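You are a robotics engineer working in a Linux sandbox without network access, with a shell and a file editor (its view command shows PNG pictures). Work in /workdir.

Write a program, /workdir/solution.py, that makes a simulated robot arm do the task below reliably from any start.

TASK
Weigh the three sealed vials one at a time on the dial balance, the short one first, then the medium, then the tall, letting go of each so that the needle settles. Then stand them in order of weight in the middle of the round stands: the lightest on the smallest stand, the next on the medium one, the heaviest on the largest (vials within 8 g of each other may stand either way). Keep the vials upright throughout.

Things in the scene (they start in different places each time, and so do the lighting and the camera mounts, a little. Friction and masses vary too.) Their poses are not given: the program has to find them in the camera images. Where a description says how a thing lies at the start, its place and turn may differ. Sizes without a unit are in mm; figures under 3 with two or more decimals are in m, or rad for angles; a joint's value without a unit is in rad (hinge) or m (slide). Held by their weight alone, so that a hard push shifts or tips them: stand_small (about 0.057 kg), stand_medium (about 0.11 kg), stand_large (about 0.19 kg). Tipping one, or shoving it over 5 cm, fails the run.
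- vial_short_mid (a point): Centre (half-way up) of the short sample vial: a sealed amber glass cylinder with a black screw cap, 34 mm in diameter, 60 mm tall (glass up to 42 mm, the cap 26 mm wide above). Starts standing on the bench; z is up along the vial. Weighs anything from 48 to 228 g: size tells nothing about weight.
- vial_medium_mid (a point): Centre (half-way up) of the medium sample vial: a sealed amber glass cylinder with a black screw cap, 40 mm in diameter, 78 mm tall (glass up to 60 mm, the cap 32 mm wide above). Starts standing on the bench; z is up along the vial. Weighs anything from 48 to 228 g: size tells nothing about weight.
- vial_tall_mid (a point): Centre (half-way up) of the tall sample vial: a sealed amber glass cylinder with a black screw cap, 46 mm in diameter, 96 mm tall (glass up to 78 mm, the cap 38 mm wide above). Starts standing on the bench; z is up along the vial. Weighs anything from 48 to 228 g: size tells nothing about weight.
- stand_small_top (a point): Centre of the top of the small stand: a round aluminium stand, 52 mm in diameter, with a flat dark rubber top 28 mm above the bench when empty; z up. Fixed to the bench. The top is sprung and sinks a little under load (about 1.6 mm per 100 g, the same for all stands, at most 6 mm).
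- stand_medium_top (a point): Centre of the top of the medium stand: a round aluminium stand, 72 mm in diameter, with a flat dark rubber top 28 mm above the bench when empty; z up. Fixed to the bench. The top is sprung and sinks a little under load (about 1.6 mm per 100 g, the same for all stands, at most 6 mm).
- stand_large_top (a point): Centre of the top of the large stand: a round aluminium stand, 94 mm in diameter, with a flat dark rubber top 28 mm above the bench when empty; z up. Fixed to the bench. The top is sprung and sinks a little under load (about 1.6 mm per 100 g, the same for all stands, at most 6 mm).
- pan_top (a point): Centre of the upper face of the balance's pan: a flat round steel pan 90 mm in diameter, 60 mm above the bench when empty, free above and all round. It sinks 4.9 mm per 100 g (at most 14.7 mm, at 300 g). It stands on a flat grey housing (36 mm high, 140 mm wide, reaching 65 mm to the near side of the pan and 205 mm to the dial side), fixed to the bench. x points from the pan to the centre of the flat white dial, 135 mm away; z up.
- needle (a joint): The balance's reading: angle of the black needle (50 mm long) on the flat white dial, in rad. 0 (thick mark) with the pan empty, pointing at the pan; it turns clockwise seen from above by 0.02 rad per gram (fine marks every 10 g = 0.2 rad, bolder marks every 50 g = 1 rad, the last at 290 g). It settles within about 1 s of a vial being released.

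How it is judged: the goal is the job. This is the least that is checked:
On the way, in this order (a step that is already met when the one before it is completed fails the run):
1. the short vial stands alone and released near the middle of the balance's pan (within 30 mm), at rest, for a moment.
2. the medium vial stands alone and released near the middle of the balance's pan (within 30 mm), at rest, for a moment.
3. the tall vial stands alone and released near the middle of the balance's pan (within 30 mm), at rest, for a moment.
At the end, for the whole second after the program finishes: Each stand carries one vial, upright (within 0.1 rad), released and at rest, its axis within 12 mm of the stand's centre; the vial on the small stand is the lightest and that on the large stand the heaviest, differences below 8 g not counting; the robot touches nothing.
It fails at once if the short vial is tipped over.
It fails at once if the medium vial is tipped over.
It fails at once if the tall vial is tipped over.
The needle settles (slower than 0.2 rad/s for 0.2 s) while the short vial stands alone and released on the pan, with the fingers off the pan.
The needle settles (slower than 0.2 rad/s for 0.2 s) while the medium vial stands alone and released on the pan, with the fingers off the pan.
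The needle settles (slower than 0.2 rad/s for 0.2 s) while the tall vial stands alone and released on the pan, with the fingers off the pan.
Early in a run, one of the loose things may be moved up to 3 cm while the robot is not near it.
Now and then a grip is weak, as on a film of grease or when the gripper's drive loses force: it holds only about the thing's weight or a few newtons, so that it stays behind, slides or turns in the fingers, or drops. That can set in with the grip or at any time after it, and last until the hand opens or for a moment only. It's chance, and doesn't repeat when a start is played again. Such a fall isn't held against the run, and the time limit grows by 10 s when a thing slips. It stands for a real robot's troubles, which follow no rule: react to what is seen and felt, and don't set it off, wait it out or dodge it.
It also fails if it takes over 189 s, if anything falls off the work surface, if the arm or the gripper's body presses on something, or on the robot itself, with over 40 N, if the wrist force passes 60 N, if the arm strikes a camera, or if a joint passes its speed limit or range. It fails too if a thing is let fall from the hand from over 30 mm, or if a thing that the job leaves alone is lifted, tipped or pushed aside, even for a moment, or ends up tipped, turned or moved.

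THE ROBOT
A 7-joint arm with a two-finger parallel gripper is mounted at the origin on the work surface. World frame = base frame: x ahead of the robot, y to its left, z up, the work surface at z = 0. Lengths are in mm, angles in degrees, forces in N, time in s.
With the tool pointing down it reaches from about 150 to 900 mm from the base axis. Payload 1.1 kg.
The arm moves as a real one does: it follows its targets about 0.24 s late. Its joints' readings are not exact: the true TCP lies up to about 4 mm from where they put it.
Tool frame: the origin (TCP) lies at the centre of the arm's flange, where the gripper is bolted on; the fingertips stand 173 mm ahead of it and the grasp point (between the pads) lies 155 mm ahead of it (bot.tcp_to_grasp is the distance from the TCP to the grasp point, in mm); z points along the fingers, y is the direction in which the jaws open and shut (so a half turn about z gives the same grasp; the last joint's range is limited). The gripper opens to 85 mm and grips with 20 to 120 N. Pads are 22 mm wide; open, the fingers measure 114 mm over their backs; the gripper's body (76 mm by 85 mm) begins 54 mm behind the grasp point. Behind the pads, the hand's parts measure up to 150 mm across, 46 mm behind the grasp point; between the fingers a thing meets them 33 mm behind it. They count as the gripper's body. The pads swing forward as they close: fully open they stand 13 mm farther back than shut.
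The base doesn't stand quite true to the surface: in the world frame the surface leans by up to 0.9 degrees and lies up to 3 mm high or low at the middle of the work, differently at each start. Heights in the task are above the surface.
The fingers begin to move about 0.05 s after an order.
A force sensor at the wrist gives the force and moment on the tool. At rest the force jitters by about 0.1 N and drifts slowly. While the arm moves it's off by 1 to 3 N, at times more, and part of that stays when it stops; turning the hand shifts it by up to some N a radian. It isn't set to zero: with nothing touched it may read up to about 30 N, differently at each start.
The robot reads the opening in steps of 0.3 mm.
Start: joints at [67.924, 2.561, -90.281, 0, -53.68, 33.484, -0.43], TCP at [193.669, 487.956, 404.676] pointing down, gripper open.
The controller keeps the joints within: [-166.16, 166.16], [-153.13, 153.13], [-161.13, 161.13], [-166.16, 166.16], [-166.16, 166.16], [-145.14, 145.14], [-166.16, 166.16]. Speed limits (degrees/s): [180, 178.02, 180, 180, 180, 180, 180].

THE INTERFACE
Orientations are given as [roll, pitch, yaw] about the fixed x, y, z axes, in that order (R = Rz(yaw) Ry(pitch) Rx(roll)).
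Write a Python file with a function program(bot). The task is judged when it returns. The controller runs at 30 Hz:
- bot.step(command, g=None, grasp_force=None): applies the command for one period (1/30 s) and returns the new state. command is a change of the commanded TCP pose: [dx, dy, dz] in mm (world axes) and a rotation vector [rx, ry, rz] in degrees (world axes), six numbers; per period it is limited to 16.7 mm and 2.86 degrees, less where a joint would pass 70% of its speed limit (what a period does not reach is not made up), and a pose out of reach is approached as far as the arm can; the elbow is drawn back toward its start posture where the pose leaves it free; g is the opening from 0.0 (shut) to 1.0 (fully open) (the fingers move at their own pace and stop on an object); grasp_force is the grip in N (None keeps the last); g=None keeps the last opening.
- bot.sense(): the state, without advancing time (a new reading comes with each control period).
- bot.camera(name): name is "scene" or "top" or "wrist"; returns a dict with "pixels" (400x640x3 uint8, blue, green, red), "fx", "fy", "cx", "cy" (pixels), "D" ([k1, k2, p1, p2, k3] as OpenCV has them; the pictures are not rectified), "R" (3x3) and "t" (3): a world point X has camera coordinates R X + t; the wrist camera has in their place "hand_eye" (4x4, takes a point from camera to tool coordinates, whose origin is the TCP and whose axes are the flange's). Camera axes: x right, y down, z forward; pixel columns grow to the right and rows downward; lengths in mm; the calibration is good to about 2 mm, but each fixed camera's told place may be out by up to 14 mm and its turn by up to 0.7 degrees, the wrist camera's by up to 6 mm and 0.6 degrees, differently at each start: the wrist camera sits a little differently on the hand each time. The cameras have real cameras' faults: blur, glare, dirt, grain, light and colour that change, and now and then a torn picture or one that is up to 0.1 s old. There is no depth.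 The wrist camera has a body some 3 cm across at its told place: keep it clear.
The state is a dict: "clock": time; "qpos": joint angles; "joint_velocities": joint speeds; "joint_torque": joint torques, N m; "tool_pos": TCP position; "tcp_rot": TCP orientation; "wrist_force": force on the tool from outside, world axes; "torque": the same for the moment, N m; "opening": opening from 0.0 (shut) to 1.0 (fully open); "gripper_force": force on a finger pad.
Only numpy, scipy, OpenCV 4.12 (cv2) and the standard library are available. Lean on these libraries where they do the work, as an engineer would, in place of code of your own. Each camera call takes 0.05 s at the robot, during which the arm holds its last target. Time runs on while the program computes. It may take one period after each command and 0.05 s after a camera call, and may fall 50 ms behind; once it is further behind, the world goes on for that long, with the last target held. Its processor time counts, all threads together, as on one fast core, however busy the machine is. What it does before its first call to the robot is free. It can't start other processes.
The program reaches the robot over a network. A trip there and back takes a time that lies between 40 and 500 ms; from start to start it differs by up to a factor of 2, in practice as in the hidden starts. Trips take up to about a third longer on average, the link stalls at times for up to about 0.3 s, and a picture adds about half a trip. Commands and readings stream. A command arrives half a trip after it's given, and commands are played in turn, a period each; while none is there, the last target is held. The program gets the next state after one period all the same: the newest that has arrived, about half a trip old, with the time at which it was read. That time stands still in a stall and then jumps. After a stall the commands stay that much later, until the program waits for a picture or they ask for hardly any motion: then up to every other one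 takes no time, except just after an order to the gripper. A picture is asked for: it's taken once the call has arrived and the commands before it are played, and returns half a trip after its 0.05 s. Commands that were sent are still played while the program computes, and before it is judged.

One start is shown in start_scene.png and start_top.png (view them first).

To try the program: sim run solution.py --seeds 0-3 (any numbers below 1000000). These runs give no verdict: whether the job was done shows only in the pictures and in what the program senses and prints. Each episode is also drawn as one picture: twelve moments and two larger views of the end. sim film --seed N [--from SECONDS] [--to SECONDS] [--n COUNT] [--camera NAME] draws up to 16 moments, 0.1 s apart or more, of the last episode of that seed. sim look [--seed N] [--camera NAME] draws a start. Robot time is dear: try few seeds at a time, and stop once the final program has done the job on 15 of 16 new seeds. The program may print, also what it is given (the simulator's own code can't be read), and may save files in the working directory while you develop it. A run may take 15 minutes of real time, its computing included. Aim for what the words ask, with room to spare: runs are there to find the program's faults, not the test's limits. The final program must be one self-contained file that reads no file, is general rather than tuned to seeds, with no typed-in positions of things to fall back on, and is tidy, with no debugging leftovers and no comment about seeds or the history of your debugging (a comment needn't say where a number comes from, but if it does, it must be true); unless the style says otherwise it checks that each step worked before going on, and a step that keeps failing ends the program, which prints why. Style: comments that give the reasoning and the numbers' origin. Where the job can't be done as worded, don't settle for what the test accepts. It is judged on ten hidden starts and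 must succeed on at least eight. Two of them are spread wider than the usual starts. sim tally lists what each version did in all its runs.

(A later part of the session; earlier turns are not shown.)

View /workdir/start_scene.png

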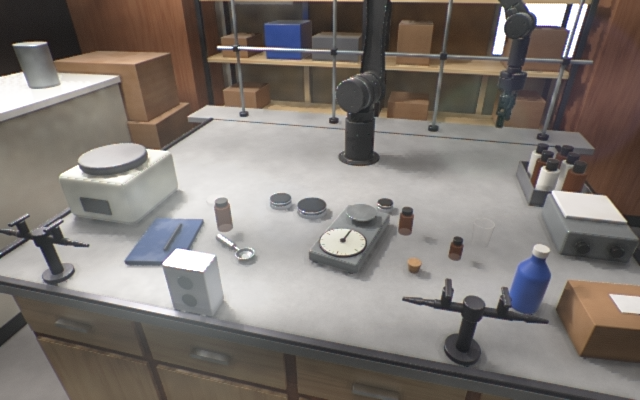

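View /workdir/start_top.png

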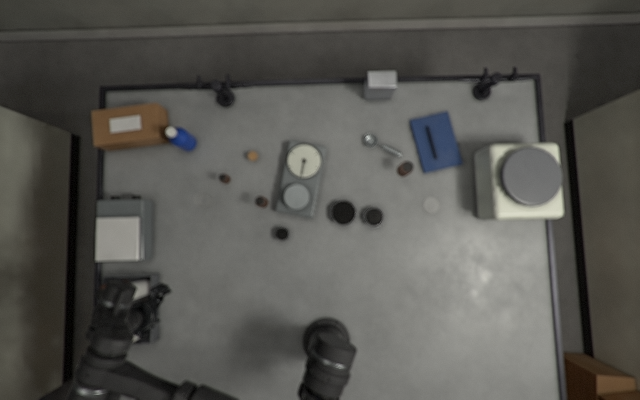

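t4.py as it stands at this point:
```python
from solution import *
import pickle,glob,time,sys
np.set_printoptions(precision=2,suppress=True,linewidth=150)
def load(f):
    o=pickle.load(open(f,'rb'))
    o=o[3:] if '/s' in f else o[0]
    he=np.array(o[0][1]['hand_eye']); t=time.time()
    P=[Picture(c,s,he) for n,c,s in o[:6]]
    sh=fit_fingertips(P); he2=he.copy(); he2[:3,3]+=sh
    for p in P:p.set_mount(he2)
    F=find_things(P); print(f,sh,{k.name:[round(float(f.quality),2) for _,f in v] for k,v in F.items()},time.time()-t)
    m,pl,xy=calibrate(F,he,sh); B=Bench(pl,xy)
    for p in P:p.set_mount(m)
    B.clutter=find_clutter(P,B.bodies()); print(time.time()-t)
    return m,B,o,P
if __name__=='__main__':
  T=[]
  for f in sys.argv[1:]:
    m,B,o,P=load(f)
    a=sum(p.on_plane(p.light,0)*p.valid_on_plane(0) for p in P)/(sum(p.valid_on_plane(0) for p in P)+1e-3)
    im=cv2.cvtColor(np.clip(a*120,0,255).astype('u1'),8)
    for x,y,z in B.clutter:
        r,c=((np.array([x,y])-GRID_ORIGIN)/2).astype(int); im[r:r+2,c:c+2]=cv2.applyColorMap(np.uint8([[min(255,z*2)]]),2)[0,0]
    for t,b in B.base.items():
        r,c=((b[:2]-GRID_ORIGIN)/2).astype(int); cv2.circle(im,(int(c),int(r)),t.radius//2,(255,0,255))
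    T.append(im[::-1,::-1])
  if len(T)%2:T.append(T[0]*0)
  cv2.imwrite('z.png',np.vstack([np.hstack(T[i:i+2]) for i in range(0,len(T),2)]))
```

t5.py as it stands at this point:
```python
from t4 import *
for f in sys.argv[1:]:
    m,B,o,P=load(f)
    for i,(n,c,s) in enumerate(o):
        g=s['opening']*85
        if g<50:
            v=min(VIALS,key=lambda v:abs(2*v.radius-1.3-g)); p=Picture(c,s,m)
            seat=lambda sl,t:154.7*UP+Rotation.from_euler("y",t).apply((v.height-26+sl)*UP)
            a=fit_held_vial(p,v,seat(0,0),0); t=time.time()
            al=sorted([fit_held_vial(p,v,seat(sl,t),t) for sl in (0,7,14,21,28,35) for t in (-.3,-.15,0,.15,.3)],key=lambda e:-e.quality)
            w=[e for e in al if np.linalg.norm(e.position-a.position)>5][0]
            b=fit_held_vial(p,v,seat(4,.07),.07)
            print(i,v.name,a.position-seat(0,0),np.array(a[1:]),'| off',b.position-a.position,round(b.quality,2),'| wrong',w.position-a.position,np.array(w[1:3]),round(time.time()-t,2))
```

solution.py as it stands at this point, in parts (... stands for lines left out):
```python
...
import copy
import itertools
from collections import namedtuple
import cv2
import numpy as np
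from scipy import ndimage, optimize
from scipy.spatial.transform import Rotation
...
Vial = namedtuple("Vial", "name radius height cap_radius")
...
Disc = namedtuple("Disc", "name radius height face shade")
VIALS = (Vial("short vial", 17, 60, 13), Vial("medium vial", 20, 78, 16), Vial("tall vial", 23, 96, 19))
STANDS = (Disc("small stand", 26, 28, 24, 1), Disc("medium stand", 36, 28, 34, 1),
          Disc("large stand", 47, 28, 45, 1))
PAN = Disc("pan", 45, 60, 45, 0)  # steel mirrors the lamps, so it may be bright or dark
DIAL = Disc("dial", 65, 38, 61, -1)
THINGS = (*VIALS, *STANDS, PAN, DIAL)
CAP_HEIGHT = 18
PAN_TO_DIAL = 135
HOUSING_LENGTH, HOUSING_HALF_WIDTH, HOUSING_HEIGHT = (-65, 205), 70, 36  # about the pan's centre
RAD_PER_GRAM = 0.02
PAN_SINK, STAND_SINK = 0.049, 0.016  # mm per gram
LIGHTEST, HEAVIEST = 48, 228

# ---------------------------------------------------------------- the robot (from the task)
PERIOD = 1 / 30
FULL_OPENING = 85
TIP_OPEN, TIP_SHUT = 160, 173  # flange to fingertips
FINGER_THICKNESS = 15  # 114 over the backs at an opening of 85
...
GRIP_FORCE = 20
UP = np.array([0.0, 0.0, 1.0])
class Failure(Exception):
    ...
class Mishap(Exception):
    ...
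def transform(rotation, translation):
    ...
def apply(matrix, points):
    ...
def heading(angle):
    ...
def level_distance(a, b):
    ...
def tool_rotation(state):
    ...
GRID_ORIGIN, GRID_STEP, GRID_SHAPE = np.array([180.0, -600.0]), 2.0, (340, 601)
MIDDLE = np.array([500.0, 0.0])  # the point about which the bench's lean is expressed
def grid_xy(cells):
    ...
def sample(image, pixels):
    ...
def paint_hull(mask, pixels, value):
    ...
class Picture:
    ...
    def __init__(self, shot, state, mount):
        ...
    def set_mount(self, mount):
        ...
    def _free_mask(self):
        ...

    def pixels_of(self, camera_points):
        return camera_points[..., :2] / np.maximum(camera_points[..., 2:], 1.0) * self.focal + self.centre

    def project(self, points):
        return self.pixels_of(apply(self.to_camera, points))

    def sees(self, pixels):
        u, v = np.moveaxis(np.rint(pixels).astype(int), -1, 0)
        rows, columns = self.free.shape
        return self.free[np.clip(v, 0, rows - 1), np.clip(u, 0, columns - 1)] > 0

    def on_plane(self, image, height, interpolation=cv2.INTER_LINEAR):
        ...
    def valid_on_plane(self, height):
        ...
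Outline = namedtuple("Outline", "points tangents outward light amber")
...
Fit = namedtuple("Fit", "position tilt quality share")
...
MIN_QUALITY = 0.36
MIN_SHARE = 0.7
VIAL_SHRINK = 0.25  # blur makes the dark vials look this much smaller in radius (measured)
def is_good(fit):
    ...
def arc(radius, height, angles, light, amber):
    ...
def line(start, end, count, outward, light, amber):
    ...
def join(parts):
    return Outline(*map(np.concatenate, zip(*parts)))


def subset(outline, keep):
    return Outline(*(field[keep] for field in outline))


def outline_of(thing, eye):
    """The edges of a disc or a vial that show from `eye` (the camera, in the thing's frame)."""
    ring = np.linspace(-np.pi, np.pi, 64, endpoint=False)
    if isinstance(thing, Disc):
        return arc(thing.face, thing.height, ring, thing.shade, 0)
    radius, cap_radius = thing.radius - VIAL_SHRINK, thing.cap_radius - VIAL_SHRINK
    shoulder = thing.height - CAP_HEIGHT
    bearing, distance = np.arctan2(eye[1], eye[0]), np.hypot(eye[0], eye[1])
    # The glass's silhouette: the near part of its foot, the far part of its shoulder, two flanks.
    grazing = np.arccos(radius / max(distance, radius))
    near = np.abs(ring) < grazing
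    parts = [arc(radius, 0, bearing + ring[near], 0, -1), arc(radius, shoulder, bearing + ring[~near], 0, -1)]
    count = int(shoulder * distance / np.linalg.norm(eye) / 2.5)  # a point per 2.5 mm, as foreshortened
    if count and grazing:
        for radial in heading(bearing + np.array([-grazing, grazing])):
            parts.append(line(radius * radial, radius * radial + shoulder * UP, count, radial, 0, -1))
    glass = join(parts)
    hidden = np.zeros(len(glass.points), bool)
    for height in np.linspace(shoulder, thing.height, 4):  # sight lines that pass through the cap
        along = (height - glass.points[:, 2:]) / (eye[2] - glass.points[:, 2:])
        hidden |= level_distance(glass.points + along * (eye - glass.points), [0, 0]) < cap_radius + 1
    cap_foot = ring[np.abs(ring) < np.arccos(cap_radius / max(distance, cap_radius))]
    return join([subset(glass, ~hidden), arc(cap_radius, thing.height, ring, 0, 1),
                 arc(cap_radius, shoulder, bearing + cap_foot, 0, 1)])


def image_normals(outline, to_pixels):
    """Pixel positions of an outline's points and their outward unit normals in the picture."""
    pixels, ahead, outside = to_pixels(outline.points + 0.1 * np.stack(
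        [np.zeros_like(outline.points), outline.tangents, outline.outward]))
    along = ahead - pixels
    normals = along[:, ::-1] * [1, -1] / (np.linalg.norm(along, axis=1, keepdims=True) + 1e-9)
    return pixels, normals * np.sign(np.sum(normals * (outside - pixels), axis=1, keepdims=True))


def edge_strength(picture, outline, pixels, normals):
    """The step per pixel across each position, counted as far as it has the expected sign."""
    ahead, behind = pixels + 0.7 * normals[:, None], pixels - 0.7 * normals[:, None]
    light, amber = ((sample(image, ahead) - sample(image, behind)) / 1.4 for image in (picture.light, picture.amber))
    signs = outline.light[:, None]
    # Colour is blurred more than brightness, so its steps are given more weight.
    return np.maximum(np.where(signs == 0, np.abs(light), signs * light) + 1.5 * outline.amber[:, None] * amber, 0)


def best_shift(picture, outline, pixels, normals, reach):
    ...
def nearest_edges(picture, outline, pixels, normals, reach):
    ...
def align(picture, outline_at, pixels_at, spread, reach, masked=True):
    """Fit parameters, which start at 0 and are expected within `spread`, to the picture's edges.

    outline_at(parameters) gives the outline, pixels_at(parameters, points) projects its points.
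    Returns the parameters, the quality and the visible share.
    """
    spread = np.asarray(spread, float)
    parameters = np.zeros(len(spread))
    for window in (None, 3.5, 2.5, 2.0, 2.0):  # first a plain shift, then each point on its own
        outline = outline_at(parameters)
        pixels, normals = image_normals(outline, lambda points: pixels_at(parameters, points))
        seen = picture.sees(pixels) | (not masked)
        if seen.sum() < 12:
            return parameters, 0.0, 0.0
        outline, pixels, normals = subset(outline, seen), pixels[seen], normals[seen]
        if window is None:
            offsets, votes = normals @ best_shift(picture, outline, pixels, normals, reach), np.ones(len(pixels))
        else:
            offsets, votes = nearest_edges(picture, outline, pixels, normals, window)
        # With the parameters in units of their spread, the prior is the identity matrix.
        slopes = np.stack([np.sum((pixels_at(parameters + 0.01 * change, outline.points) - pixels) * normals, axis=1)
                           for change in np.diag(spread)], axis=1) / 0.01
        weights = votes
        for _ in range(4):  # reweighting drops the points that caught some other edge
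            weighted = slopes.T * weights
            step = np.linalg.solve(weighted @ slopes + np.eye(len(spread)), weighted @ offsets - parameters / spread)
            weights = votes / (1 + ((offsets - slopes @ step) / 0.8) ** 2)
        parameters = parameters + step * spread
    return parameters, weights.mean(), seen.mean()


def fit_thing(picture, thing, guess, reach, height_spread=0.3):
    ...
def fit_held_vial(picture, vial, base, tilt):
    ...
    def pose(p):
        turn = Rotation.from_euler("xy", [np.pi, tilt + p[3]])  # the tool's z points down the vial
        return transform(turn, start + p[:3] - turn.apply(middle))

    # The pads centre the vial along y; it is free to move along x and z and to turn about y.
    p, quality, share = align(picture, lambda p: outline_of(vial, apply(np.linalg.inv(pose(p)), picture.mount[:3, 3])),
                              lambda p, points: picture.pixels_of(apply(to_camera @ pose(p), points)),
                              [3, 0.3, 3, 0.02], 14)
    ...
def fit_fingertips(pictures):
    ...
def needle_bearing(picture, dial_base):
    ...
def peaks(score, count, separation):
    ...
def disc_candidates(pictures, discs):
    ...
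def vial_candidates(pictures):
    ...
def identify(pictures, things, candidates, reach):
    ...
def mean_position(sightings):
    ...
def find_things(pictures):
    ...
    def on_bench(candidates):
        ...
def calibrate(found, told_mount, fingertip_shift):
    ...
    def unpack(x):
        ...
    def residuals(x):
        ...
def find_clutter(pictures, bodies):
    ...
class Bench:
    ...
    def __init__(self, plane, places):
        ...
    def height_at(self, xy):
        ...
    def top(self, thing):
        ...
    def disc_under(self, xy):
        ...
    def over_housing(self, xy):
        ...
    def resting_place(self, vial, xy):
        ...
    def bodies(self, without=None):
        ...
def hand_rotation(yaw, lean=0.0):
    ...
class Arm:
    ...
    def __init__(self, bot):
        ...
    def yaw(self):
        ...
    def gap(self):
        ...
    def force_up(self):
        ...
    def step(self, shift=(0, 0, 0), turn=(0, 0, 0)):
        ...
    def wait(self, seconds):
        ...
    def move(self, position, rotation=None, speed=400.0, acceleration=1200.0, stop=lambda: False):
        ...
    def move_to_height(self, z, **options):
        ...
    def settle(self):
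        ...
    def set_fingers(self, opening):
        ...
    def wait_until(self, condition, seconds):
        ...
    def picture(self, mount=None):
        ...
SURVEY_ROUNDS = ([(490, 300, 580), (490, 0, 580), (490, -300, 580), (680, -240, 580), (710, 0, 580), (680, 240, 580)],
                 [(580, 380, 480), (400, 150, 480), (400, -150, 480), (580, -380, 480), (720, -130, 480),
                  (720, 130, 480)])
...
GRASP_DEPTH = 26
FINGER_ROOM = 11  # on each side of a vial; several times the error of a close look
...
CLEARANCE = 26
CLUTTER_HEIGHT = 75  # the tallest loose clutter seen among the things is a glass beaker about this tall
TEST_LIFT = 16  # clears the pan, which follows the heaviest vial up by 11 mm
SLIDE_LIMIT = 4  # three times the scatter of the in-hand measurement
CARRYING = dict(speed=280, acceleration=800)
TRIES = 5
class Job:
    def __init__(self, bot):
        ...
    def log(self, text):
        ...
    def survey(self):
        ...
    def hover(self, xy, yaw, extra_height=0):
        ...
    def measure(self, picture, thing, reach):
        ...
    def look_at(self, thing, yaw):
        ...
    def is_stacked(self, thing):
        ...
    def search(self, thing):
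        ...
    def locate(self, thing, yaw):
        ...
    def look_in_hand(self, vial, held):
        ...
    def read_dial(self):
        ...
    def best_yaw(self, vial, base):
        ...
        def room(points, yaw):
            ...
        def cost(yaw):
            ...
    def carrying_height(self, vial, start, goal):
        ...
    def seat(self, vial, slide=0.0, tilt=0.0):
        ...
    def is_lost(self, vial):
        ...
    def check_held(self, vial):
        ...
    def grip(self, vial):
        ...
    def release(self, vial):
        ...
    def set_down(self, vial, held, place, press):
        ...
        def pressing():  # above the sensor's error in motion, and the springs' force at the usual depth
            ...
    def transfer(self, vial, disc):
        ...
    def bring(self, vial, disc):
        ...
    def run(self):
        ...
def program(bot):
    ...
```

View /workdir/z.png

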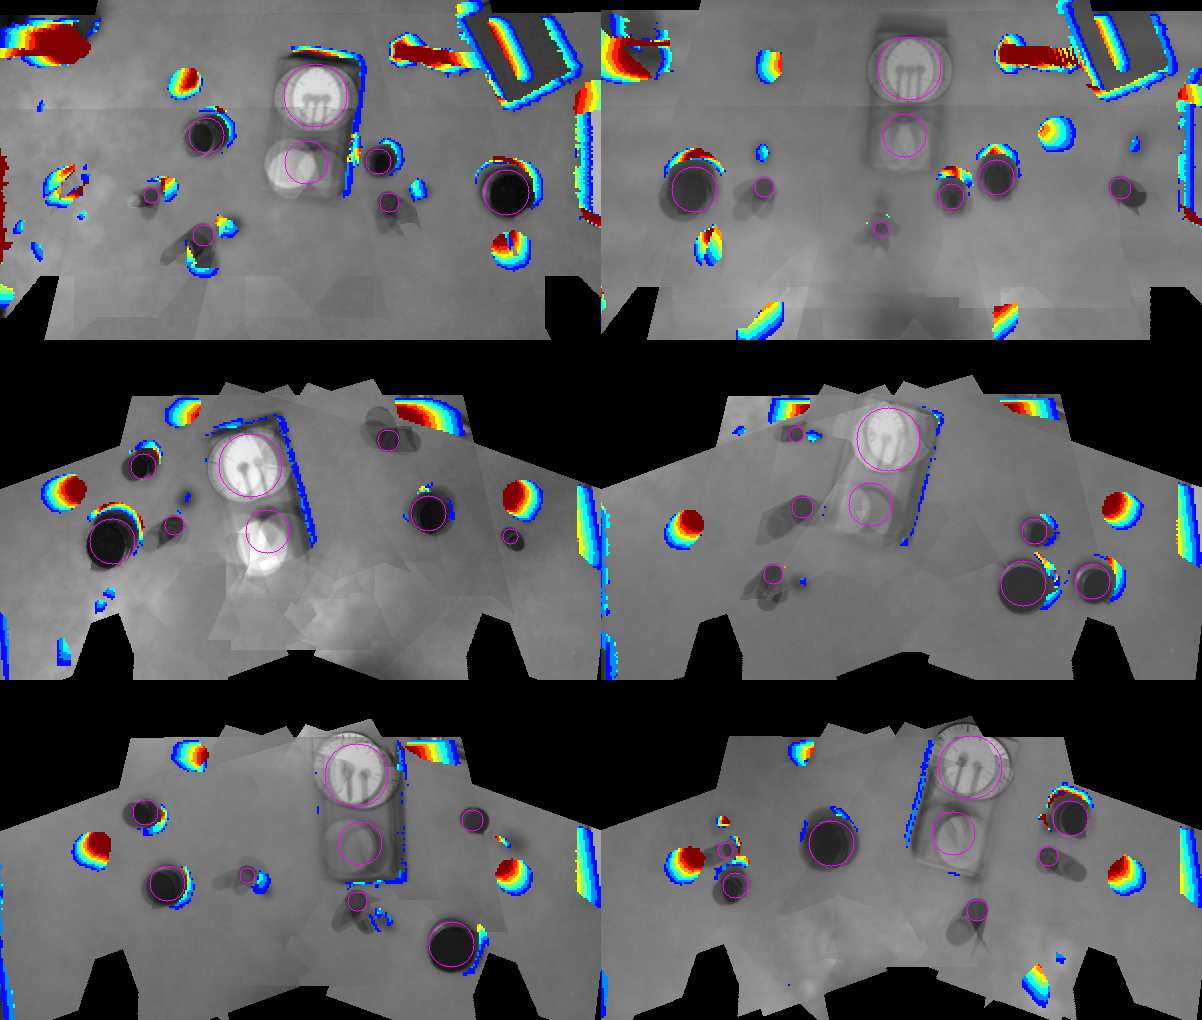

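```bash
cd /workdir; cat > t6.py <<'E'
from t4 import *
T=[]
for f,ids in (('data/r19934_7249.pkl',(7,16,25,39)),('data/r19951_7250.pkl',(7,16,25,45))):
    m,B,o,P=load(f); R=[];R2=[]
    for i in ids:
        n,c,s=o[i]; g=s['opening']*85
        v=min(VIALS,key=lambda v:abs(2*v.radius-1.3-g)); p=Picture(c,s,m)
        base=(154.7+v.height-26)*UP; pose=transform(Rotation.from_euler('x',np.pi),base)
        ol=outline_of(v,apply(np.linalg.inv(pose),m[:3,3])); px=p.pixels_of(apply(np.linalg.inv(m)@pose,ol.points))
        im=c['pixels']; im=np.clip(im*(140/np.median(im)),0,255).astype('u1')
        im=cv2.resize(im[180:,225:425],None,fx=2,fy=2,interpolation=cv2.INTER_CUBIC)
        for q,ok in zip(px,p.sees(px)):
            cv2.circle(im,tuple(int(a) for a in (q-[225,180]+.5)*2),1,(0,255,0) if ok else (255,0,0),-1)
        R.append(im); R2.append(cv2.cvtColor(cv2.resize(np.clip(p.amber[180:,225:425]*400+80,0,255).astype('u1'),None,fx=2,fy=2),8))
    T+=[np.hstack(R),np.hstack(R2)]
cv2.imwrite('z.png',np.vstack(T))
E
python3 t6.py >/dev/null
```

View /workdir/z.png

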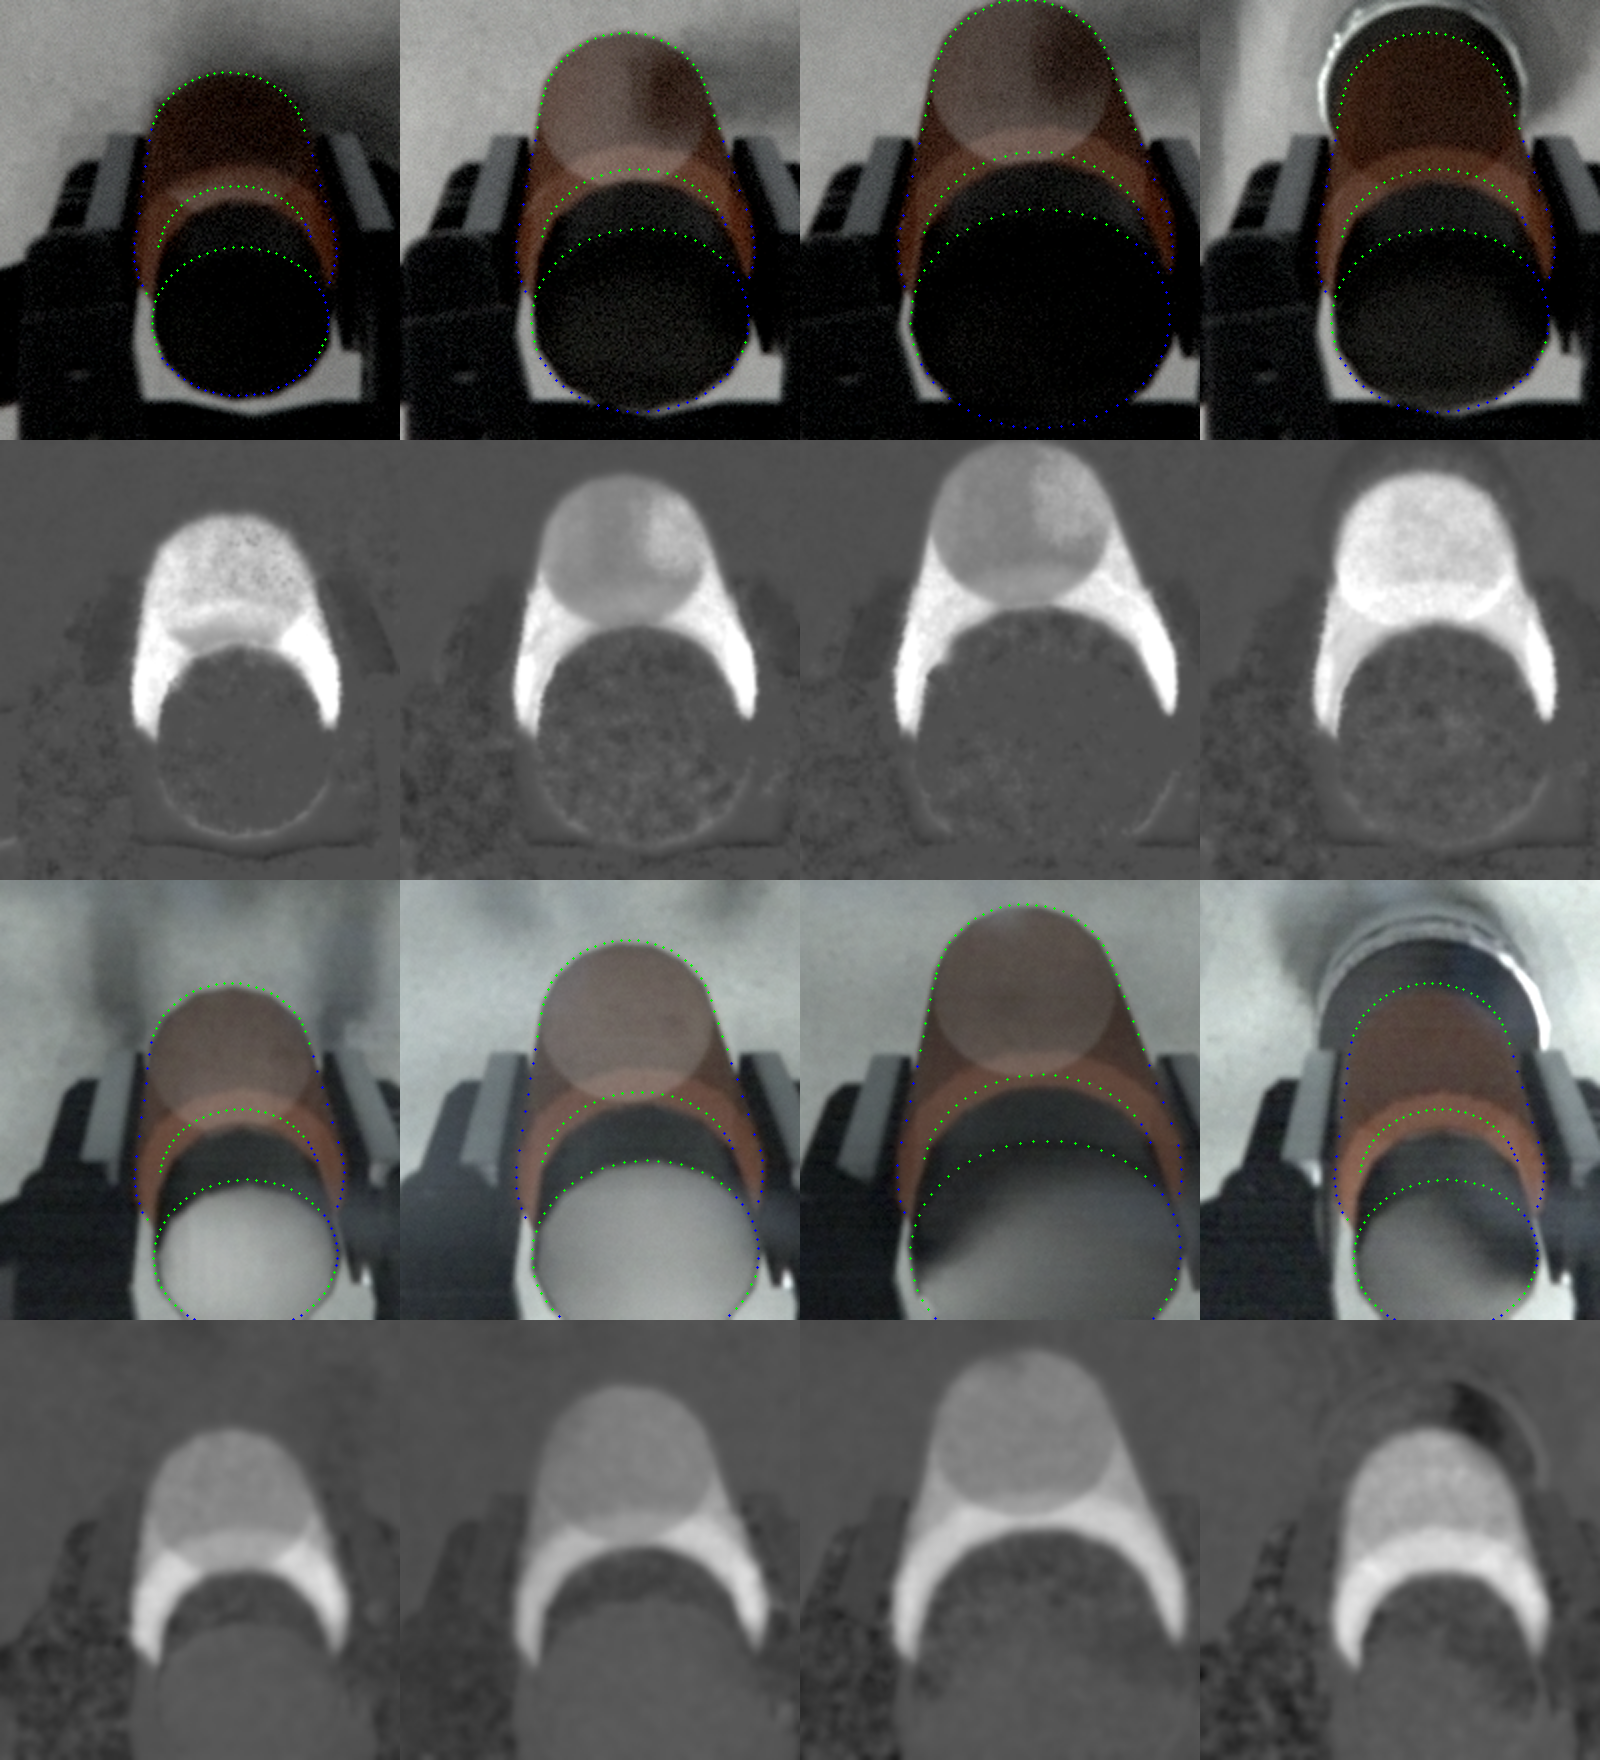

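```bash
cd /workdir; python3 - <<'E'
s=open('solution.py').read()
a=s.index('def outline_of('); b=s.index('def image_normals')
s=s[:a]+'''RING = np.linspace(-np.pi, np.pi, 64, endpoint=False)


def cylinder_silhouette(radius, low, high, eye, amber):
    """The near part of an upright cylinder's foot, the far part of its top, and its two flanks."""
    bearing, distance = np.arctan2(eye[1], eye[0]), np.hypot(eye[0], eye[1])
    grazing = np.arccos(radius / max(distance, radius))
    near = np.abs(RING) < grazing
    parts = [arc(radius, low, bearing + RING[near], 0, amber), arc(radius, high, bearing + RING[~near], 0, amber)]
    count = int((high - low) * distance / np.linalg.norm(eye) / 2)  # a point per 2 mm, as foreshortened
    if count and grazing:
        for radial in heading(bearing + np.array([-grazing, grazing])):
            parts.append(line(radius * radial + low * UP, radius * radial + high * UP, count, radial, 0, amber))
    return join(parts)


def outline_of(thing, eye):
    """The edges of a disc or a vial that show from `eye` (the camera, in the thing's frame)."""
    if isinstance(thing, Disc):
        return arc(thing.face, thing.height, RING, thing.shade, 0)
    glass = cylinder_silhouette(thing.radius - VIAL_SHRINK, 0, thing.height - CAP_HEIGHT, eye, -1)
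    cap = cylinder_silhouette(thing.cap_radius - VIAL_SHRINK, thing.height - CAP_SKIRT, thing.height, eye, 1)
    hidden = np.zeros(len(glass.points), bool)
    for height in np.linspace(thing.height - CAP_SKIRT, thing.height, 4):  # sight lines through the cap
        along = (height - glass.points[:, 2:]) / (eye[2] - glass.points[:, 2:])
        hidden |= level_distance(glass.points + along * (eye - glass.points), [0, 0]) < thing.cap_radius + 1
    return join([subset(glass, ~hidden), cap])


'''+s[b:]
s=s.replace('''CAP_HEIGHT = 18
''','''CAP_HEIGHT = 18
CAP_SKIRT = 14  # the black part of it, measured in pictures; below that shows a glass neck
''')
s=s.replace('''    signs = outline.light[:, None]
    # Colour is blurred more than brightness, so its steps are given more weight.
    return np.maximum(np.where(signs == 0, np.abs(light), signs * light) + 1.5 * outline.amber[:, None] * amber, 0)
''','''    light = np.where(outline.light[:, None] == 0, np.abs(light), outline.light[:, None] * light)
    amber = 1.5 * outline.amber[:, None] * amber  # colour is blurred more than brightness, so it gets more weight
    # On the glass's outline brightness counts only where amber ends too; else a stand's rim would do.
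    light = np.where(outline.amber[:, None] < 0, np.minimum(light, 4 * amber), light)
    return np.maximum(light + amber, 0)
''')
s=s.replace('''        seen = picture.sees(pixels) | (not masked)
''','''        seen = picture.sees(pixels) if masked else picture.contains(pixels)
''')
s=s.replace('''    def sees(self, pixels):''','''    def contains(self, pixels):
        return np.all((pixels > 3) & (pixels < np.array(self.free.shape[::-1]) - 4), axis=-1)

    def sees(self, pixels):''')
s=s.replace("[3, 0.3, 3, 0.02], 14)","[3, 0.3, 3, 0.04], 14, masked=False)")
open('solution.py','w').write(s)
E
cat > t7.py <<'E'
from t4 import *
import solution
for f in sys.argv[1:]:
    m,B,o,P=load(f); L=[]
    for i,(n,c,s) in enumerate(o):
        g=s['opening']*85
        if g<50: L.append((min(VIALS,key=lambda v:abs(2*v.radius-1.3-g)),Picture(c,s,m)))
    for sk in (12,13,14,15,16):
        solution.CAP_SKIRT=sk
        print(sk,[np.mean([(lambda a:[a.quality,a.tilt,a.position[2]-(128.7+v.height)])(fit_held_vial(p,v,(128.7+v.height)*UP,0)) for v,p in L if v==w],axis=0) for w in VIALS])
E
python3 t7.py data/r*.pkl;python3 t5.py data/r*.pkl
```

```text
data/r19934_7249.pkl [-2.87 -1.84 -1.81] {'short vial': [0.64, 0.6, 0.63], 'medium vial': [0.66, 0.57, 0.61], 'tall vial': [0.49, 0.7], 'small stand': [0.72, 0.64, 0.78, 0.75, 0.84], 'medium stand': [0.66, 0.67, 0.68, 0.73], 'large stand': [0.73], 'dial': [0.89, 0.95, 0.93], 'pan': [0.78, 0.74, 0.9, 0.89, 0.59, 0.82]} 4.086895942687988
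4.367780447006226
12 [array([ 0.6 , -0.01, -0.9 ]), array([ 0.56, -0.01, -0.6 ]), array([ 0.49, -0.01, -0.98])]
13 [array([0.58, 0.01, 0.18]), array([ 0.55, -0.  , -0.12]), array([ 0.48, -0.  , -0.81])]
14 [array([0.57, 0.02, 1.2 ]), array([ 0.53,  0.  , -0.22]), array([ 0.48,  0.  , -0.88])]
15 [array([0.53, 0.03, 2.24]), array([ 0.52,  0.01, -0.24]), array([ 0.46,  0.01, -0.82])]
16 [array([ 0.48, -0.02, -1.82]), array([0.5 , 0.02, 0.16]), array([ 0.43,  0.01, -0.74])]
data/r19951_7250.pkl [ 1.5  -2.27  4.75] {'short vial': [0.58, 0.45], 'medium vial': [0.66, 0.66, 0.69, 0.54], 'tall vial': [0.61], 'small stand': [0.78, 0.79, 0.72, 0.78], 'medium stand': [0.82, 0.69, 0.69], 'large stand': [0.69, 0.68], 'dial': [0.91, 0.92, 0.93], 'pan': [0.82, 0.86, 0.74, 0.85, 0.88, 0.85]} 5.966047525405884
6.236914396286011
12 [array([ 0.61, -0.04, -1.57]), array([ 0.58, -0.04, -1.05]), array([ 0.6 , -0.03, -0.94])]
13 [array([ 0.61, -0.03, -1.13]), array([ 0.61, -0.03, -0.86]), array([ 0.62, -0.03, -0.85])]
14 [array([ 0.59, -0.02, -0.79]), array([ 0.62, -0.02, -0.58]), array([ 0.6 , -0.02, -0.76])]
15 [array([ 0.57, -0.01, -0.29]), array([ 0.61, -0.02, -0.19]), array([ 0.58, -0.01, -0.61])]
16 [array([0.52, 0.01, 0.05]), array([ 0.58, -0.01,  0.17]), array([ 0.55, -0.01, -0.54])]
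data/r19934_7249.pkl [-2.87 -1.84 -1.81] {'short vial': [0.64, 0.6, 0.63], 'medium vial': [0.66, 0.57, 0.61], 'tall vial': [0.49, 0.7], 'small stand': [0.72, 0.64, 0.78, 0.75, 0.84], 'medium stand': [0.66, 0.67, 0.68, 0.73], 'large stand': [0.73], 'dial': [0.89, 0.95, 0.93], 'pan': [0.78, 0.74, 0.9, 0.89, 0.59, 0.82]} 3.1027631759643555
3.3151190280914307
7 short vial [-0.13  0.46  0.43] [0.02 0.58 1.  ] | off [-0.05  0.01  0.17] 0.57 | wrong [-15.    -0.17  -4.42] [-0.31  0.43] 0.47
8 short vial [0.05 0.37 0.38] [0.02 0.57 1.  ] | off [0.03 0.03 0.04] 0.57 | wrong [-9.75 -0.12 -1.67] [-0.18  0.42] 0.68
9 short vial [-0.04  0.39  0.49] [0.02 0.56 1.  ] | off [-0.04  0.01  0.15] 0.56 | wrong [-8.93 -0.15 -1.67] [-0.17  0.39] 0.54
12 short vial [-0.46  0.39  2.5 ] [0.02 0.56 1.  ] | off [0.03 0.01 0.15] 0.55 | wrong [-14.21  -0.22  -4.06] [-0.29  0.41] 0.42
13 short vial [-0.35  0.43  2.42] [0.02 0.56 1.  ] | off [-0.02 -0.01  0.18] 0.56 | wrong [-8.69 -0.12 -1.07] [-0.16  0.44] 0.48
14 short vial [-0.4   0.42  2.63] [0.02 0.58 1.  ] | off [0.01 0.01 0.08] 0.58 | wrong [-8.9  -0.07 -1.4 ] [-0.16  0.46] 0.45
16 medium vial [-0.03 -0.03 -0.37] [0.   0.51 1.  ] | off [-0.01 -0.02  0.05] 0.52 | wrong [5.21 0.34 0.73] [0.08 0.42] 0.33
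17 medium vial [ 0.01 -0.01 -0.15] [0.   0.54 1.  ] | off [-0.2   0.12  0.72] 0.53 | wrong [5.11 0.3  0.74] [0.08 0.44] 0.34
18 medium vial [ 0.03  0.04 -0.03] [0.   0.57 1.  ] | off [-0.01 -0.04 -0.03] 0.56 | wrong [5.2  0.19 0.39] [0.08 0.43] 0.46
21 medium vial [ 0.55  0.03 -0.36] [0.   0.55 1.  ] | off [ 0.01 -0.02  0.  ] 0.55 | wrong [5.54 0.25 0.58] [0.09 0.44] 0.6
22 medium vial [ 0.54 -0.02 -0.59] [0.   0.57 1.  ] | off [-0.08  0.04  0.28] 0.57 | wrong [5.14 0.26 0.73] [0.08 0.44] 0.35
23 medium vial [ 0.65 -0.16 -0.92] [-0.    0.55  1.  ] | off [-0.18  0.22  0.99] 0.5 | wrong [-19.81   0.39  -2.47] [-0.29  0.38] 0.4
25 tall vial [ 1.08 -0.09 -2.56] [-0.    0.48  0.98] | off [-0.21  0.2   0.91] 0.45 | wrong [6.33 0.38 0.86] [0.08 0.36] 0.49
26 tall vial [ 1.08  0.   -2.01] [0.   0.47 1.  ] | off [-0.07  0.02  0.37] 0.46 | wrong [5.28 0.31 0.71] [0.07 0.36] 0.53
27 tall vial [ 0.96 -0.02 -2.1 ] [0.   0.47 0.98] | off [-0.31  0.12  1.78] 0.39 | wrong [6.59 0.28 0.67] [0.08 0.36] 0.39
31 tall vial [ 0.28 -0.01 -0.32] [0.   0.46 1.  ] | off [ 0.05 -0.02  0.07] 0.44 | wrong [6.61 0.29 0.71] [0.08 0.34] 0.31
32 tall vial [ 0.52 -0.22 -1.23] [-0.    0.47  1.  ] | off [-0.06 -0.01  0.18] 0.48 | wrong [6.14 0.46 1.52] [0.08 0.34] 0.38
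33 tall vial [0.63 0.07 2.94] [0.   0.49 1.  ] | off [0.59 0.07 1.04] 0.48 | wrong [-30.59  -0.13  -4.34] [-0.35  0.36] 0.45
37 medium vial [-0.17 -0.07 -0.22] [0.   0.52 1.  ] | off [-0.23  0.19  0.92] 0.5 | wrong [5.84 0.41 0.75] [0.09 0.4 ] 0.41
38 medium vial [-0.26  0.08  0.13] [0.   0.53 1.  ] | off [-0.09  0.01  0.32] 0.52 | wrong [-8.94  0.13 -0.51] [-0.13  0.38] 0.33
39 medium vial [0.03 0.2  0.56] [0.01 0.48 1.  ] | off [ 0.17 -0.    0.01] 0.49 | wrong [ 6.2   0.04 -0.18] [0.1 0.5] 0.28
43 short vial [-0.31  0.46  0.94] [0.02 0.53 1.  ] | off [ 0.08 -0.01  0.03] 0.53 | wrong [-9.11 -0.02 -0.66] [-0.16  0.43] 0.3
44 short vial [-0.21  0.36  0.46] [0.02 0.58 1.  ] | off [-0.05  0.04  0.29] 0.59 | wrong [-8.47  0.04 -0.39] [-0.15  0.44] 0.59
45 short vial [-0.33  0.38  0.52] [0.02 0.58 1.  ] | off [-0.02  0.03  0.16] 0.58 | wrong [-8.26 -0.04 -0.57] [-0.15  0.47] 0.35
data/r19951_7250.pkl [ 1.5  -2.27  4.75] {'short vial': [0.44], 'medium vial': [0.66, 0.72, 0.76, 0.53], 'tall vial': [0.63], 'small stand': [0.78, 0.79, 0.72, 0.78], 'medium stand': [0.82, 0.69, 0.69], 'large stand': [0.69, 0.68], 'dial': [0.91, 0.92, 0.93], 'pan': [0.82, 0.86, 0.74, 0.85, 0.88, 0.85]} 2.9976608753204346
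3.1793503761291504
7 short vial [-0.45  0.05 -1.95] [-0.02  0.63  0.85] | off [-0.02  0.01  0.1 ] 0.62 | wrong [5.73 0.06 0.29] [0.1  0.41] 0.43
8 short vial [-0.52  0.07 -1.66] [-0.01  0.65  0.86] | off [-0.06  0.01  0.15] 0.62 | wrong [5.38 0.05 0.21] [0.1  0.43] 0.29
9 short vial [-1.19  0.1  -1.64] [-0.03  0.56  0.87] | off [ 0.04 -0.01  0.02] 0.57 | wrong [5.7  0.04 0.4 ] [0.09 0.39] 0.65
12 short vial [-3.12  0.06  0.63] [-0.04  0.57  0.87] | off [-0.11  0.04  0.24] 0.55 | wrong [-11.17  -0.07  -3.79] [-0.28  0.39] 0.48
13 short vial [-3.29  0.11  0.86] [-0.04  0.55  0.87] | off [ 0.02 -0.01  0.05] 0.56 | wrong [-9.82 -0.06 -3.37] [-0.25  0.38] 0.4
14 short vial [-2.38  0.09  0.68] [-0.02  0.59  0.87] | off [-0.02 -0.    0.1 ] 0.6 | wrong [5.34 0.01 0.17] [0.09 0.4 ] 0.35
16 medium vial [-1.12  0.09 -1.03] [-0.02  0.64  0.85] | off [-0.04  0.01  0.17] 0.64 | wrong [-6.85 -0.01 -0.63] [-0.12  0.39] 0.37
17 medium vial [-1.21  0.1  -0.9 ] [-0.02  0.65  0.85] | off [ 0.03  0.01 -0.  ] 0.66 | wrong [ 5.21 -0.01 -0.09] [0.05 0.4 ] 0.41
18 medium vial [-1.43  0.02 -0.97] [-0.03  0.62  0.85] | off [ 0.01 -0.    0.12] 0.61 | wrong [ 5.52 -0.02 -0.05] [0.05 0.39] 0.52
21 medium vial [-2.38  0.03  0.36] [-0.03  0.62  0.85] | off [0.06 0.01 0.  ] 0.62 | wrong [ 5.94 -0.   -0.06] [0.06 0.39] 0.34
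22 medium vial [-2.3   0.04  0.32] [-0.03  0.59  0.85] | off [ 0.06 -0.01 -0.02] 0.58 | wrong [ 6.04 -0.02 -0.03] [0.06 0.38] 0.38
23 medium vial [-1.93  0.09  0.16] [-0.02  0.66  0.85] | off [0.02 0.01 0.08] 0.65 | wrong [-5.82  0.03 -0.54] [-0.11  0.38] 0.45
25 tall vial [-0.74 -0.05 -1.73] [-0.02  0.68  0.83] | off [-0.01  0.    0.11] 0.68 | wrong [-6.81  0.12 -0.31] [-0.1   0.33] 0.49
26 tall vial [-0.67 -0.03 -1.46] [-0.02  0.66  0.83] | off [-0.01  0.01  0.09] 0.66 | wrong [ 7.28  0.   -0.07] [0.06 0.33] 0.34
27 tall vial [-1.29 -0.03 -1.78] [-0.03  0.58  0.83] | off [0.06 0.01 0.04] 0.56 | wrong [-8.93 -0.   -0.88] [-0.13  0.33] 0.38
31 tall vial [-1.11 -0.04  0.26] [-0.03  0.59  0.86] | off [-0.03  0.01  0.02] 0.58 | wrong [-11.22   0.01  -0.68] [-0.15  0.34] 0.43
32 tall vial [-1.17 -0.04  0.17] [-0.03  0.59  0.86] | off [0.04 0.01 0.02] 0.58 | wrong [ 6.83 -0.01 -0.21] [0.05 0.36] 0.54
33 tall vial [ 0.33 -0.07  0.18] [-0.01  0.54  0.86] | off [ 0.06 -0.    0.  ] 0.54 | wrong [-9.78  0.06 -0.64] [-0.12  0.32] 0.42
37 medium vial [-1.42  0.1  -0.96] [-0.02  0.63  0.85] | off [ 0.02 -0.01 -0.03] 0.65 | wrong [-5.22  0.01 -0.47] [-0.1  0.4] 0.34
38 medium vial [-1.44  0.1  -1.02] [-0.03  0.64  0.85] | off [ 0.02  0.   -0.05] 0.64 | wrong [ 5.08 -0.    0.07] [0.05 0.41] 0.33
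39 medium vial [-0.78  0.12 -1.05] [-0.02  0.55  0.85] | off [-0.02  0.01  0.07] 0.55 | wrong [-6.78  0.05 -0.83] [-0.12  0.38] 0.4
43 short vial [-1.19  0.06 -1.67] [-0.01  0.64  0.85] | off [-0.    0.    0.05] 0.61 | wrong [5.65 0.02 0.19] [0.1  0.42] 0.46
44 short vial [-1.31  0.06 -1.45] [-0.02  0.63  0.85] | off [0.01 0.   0.03] 0.62 | wrong [5.21 0.03 0.24] [0.09 0.43] 0.28
45 short vial [-1.11  0.23 -0.51] [0.   0.57 0.85] | off [-0.03  0.02  0.17] 0.57 | wrong [ 5.02 -0.06 -0.28] [0.1  0.44] 0.3
```

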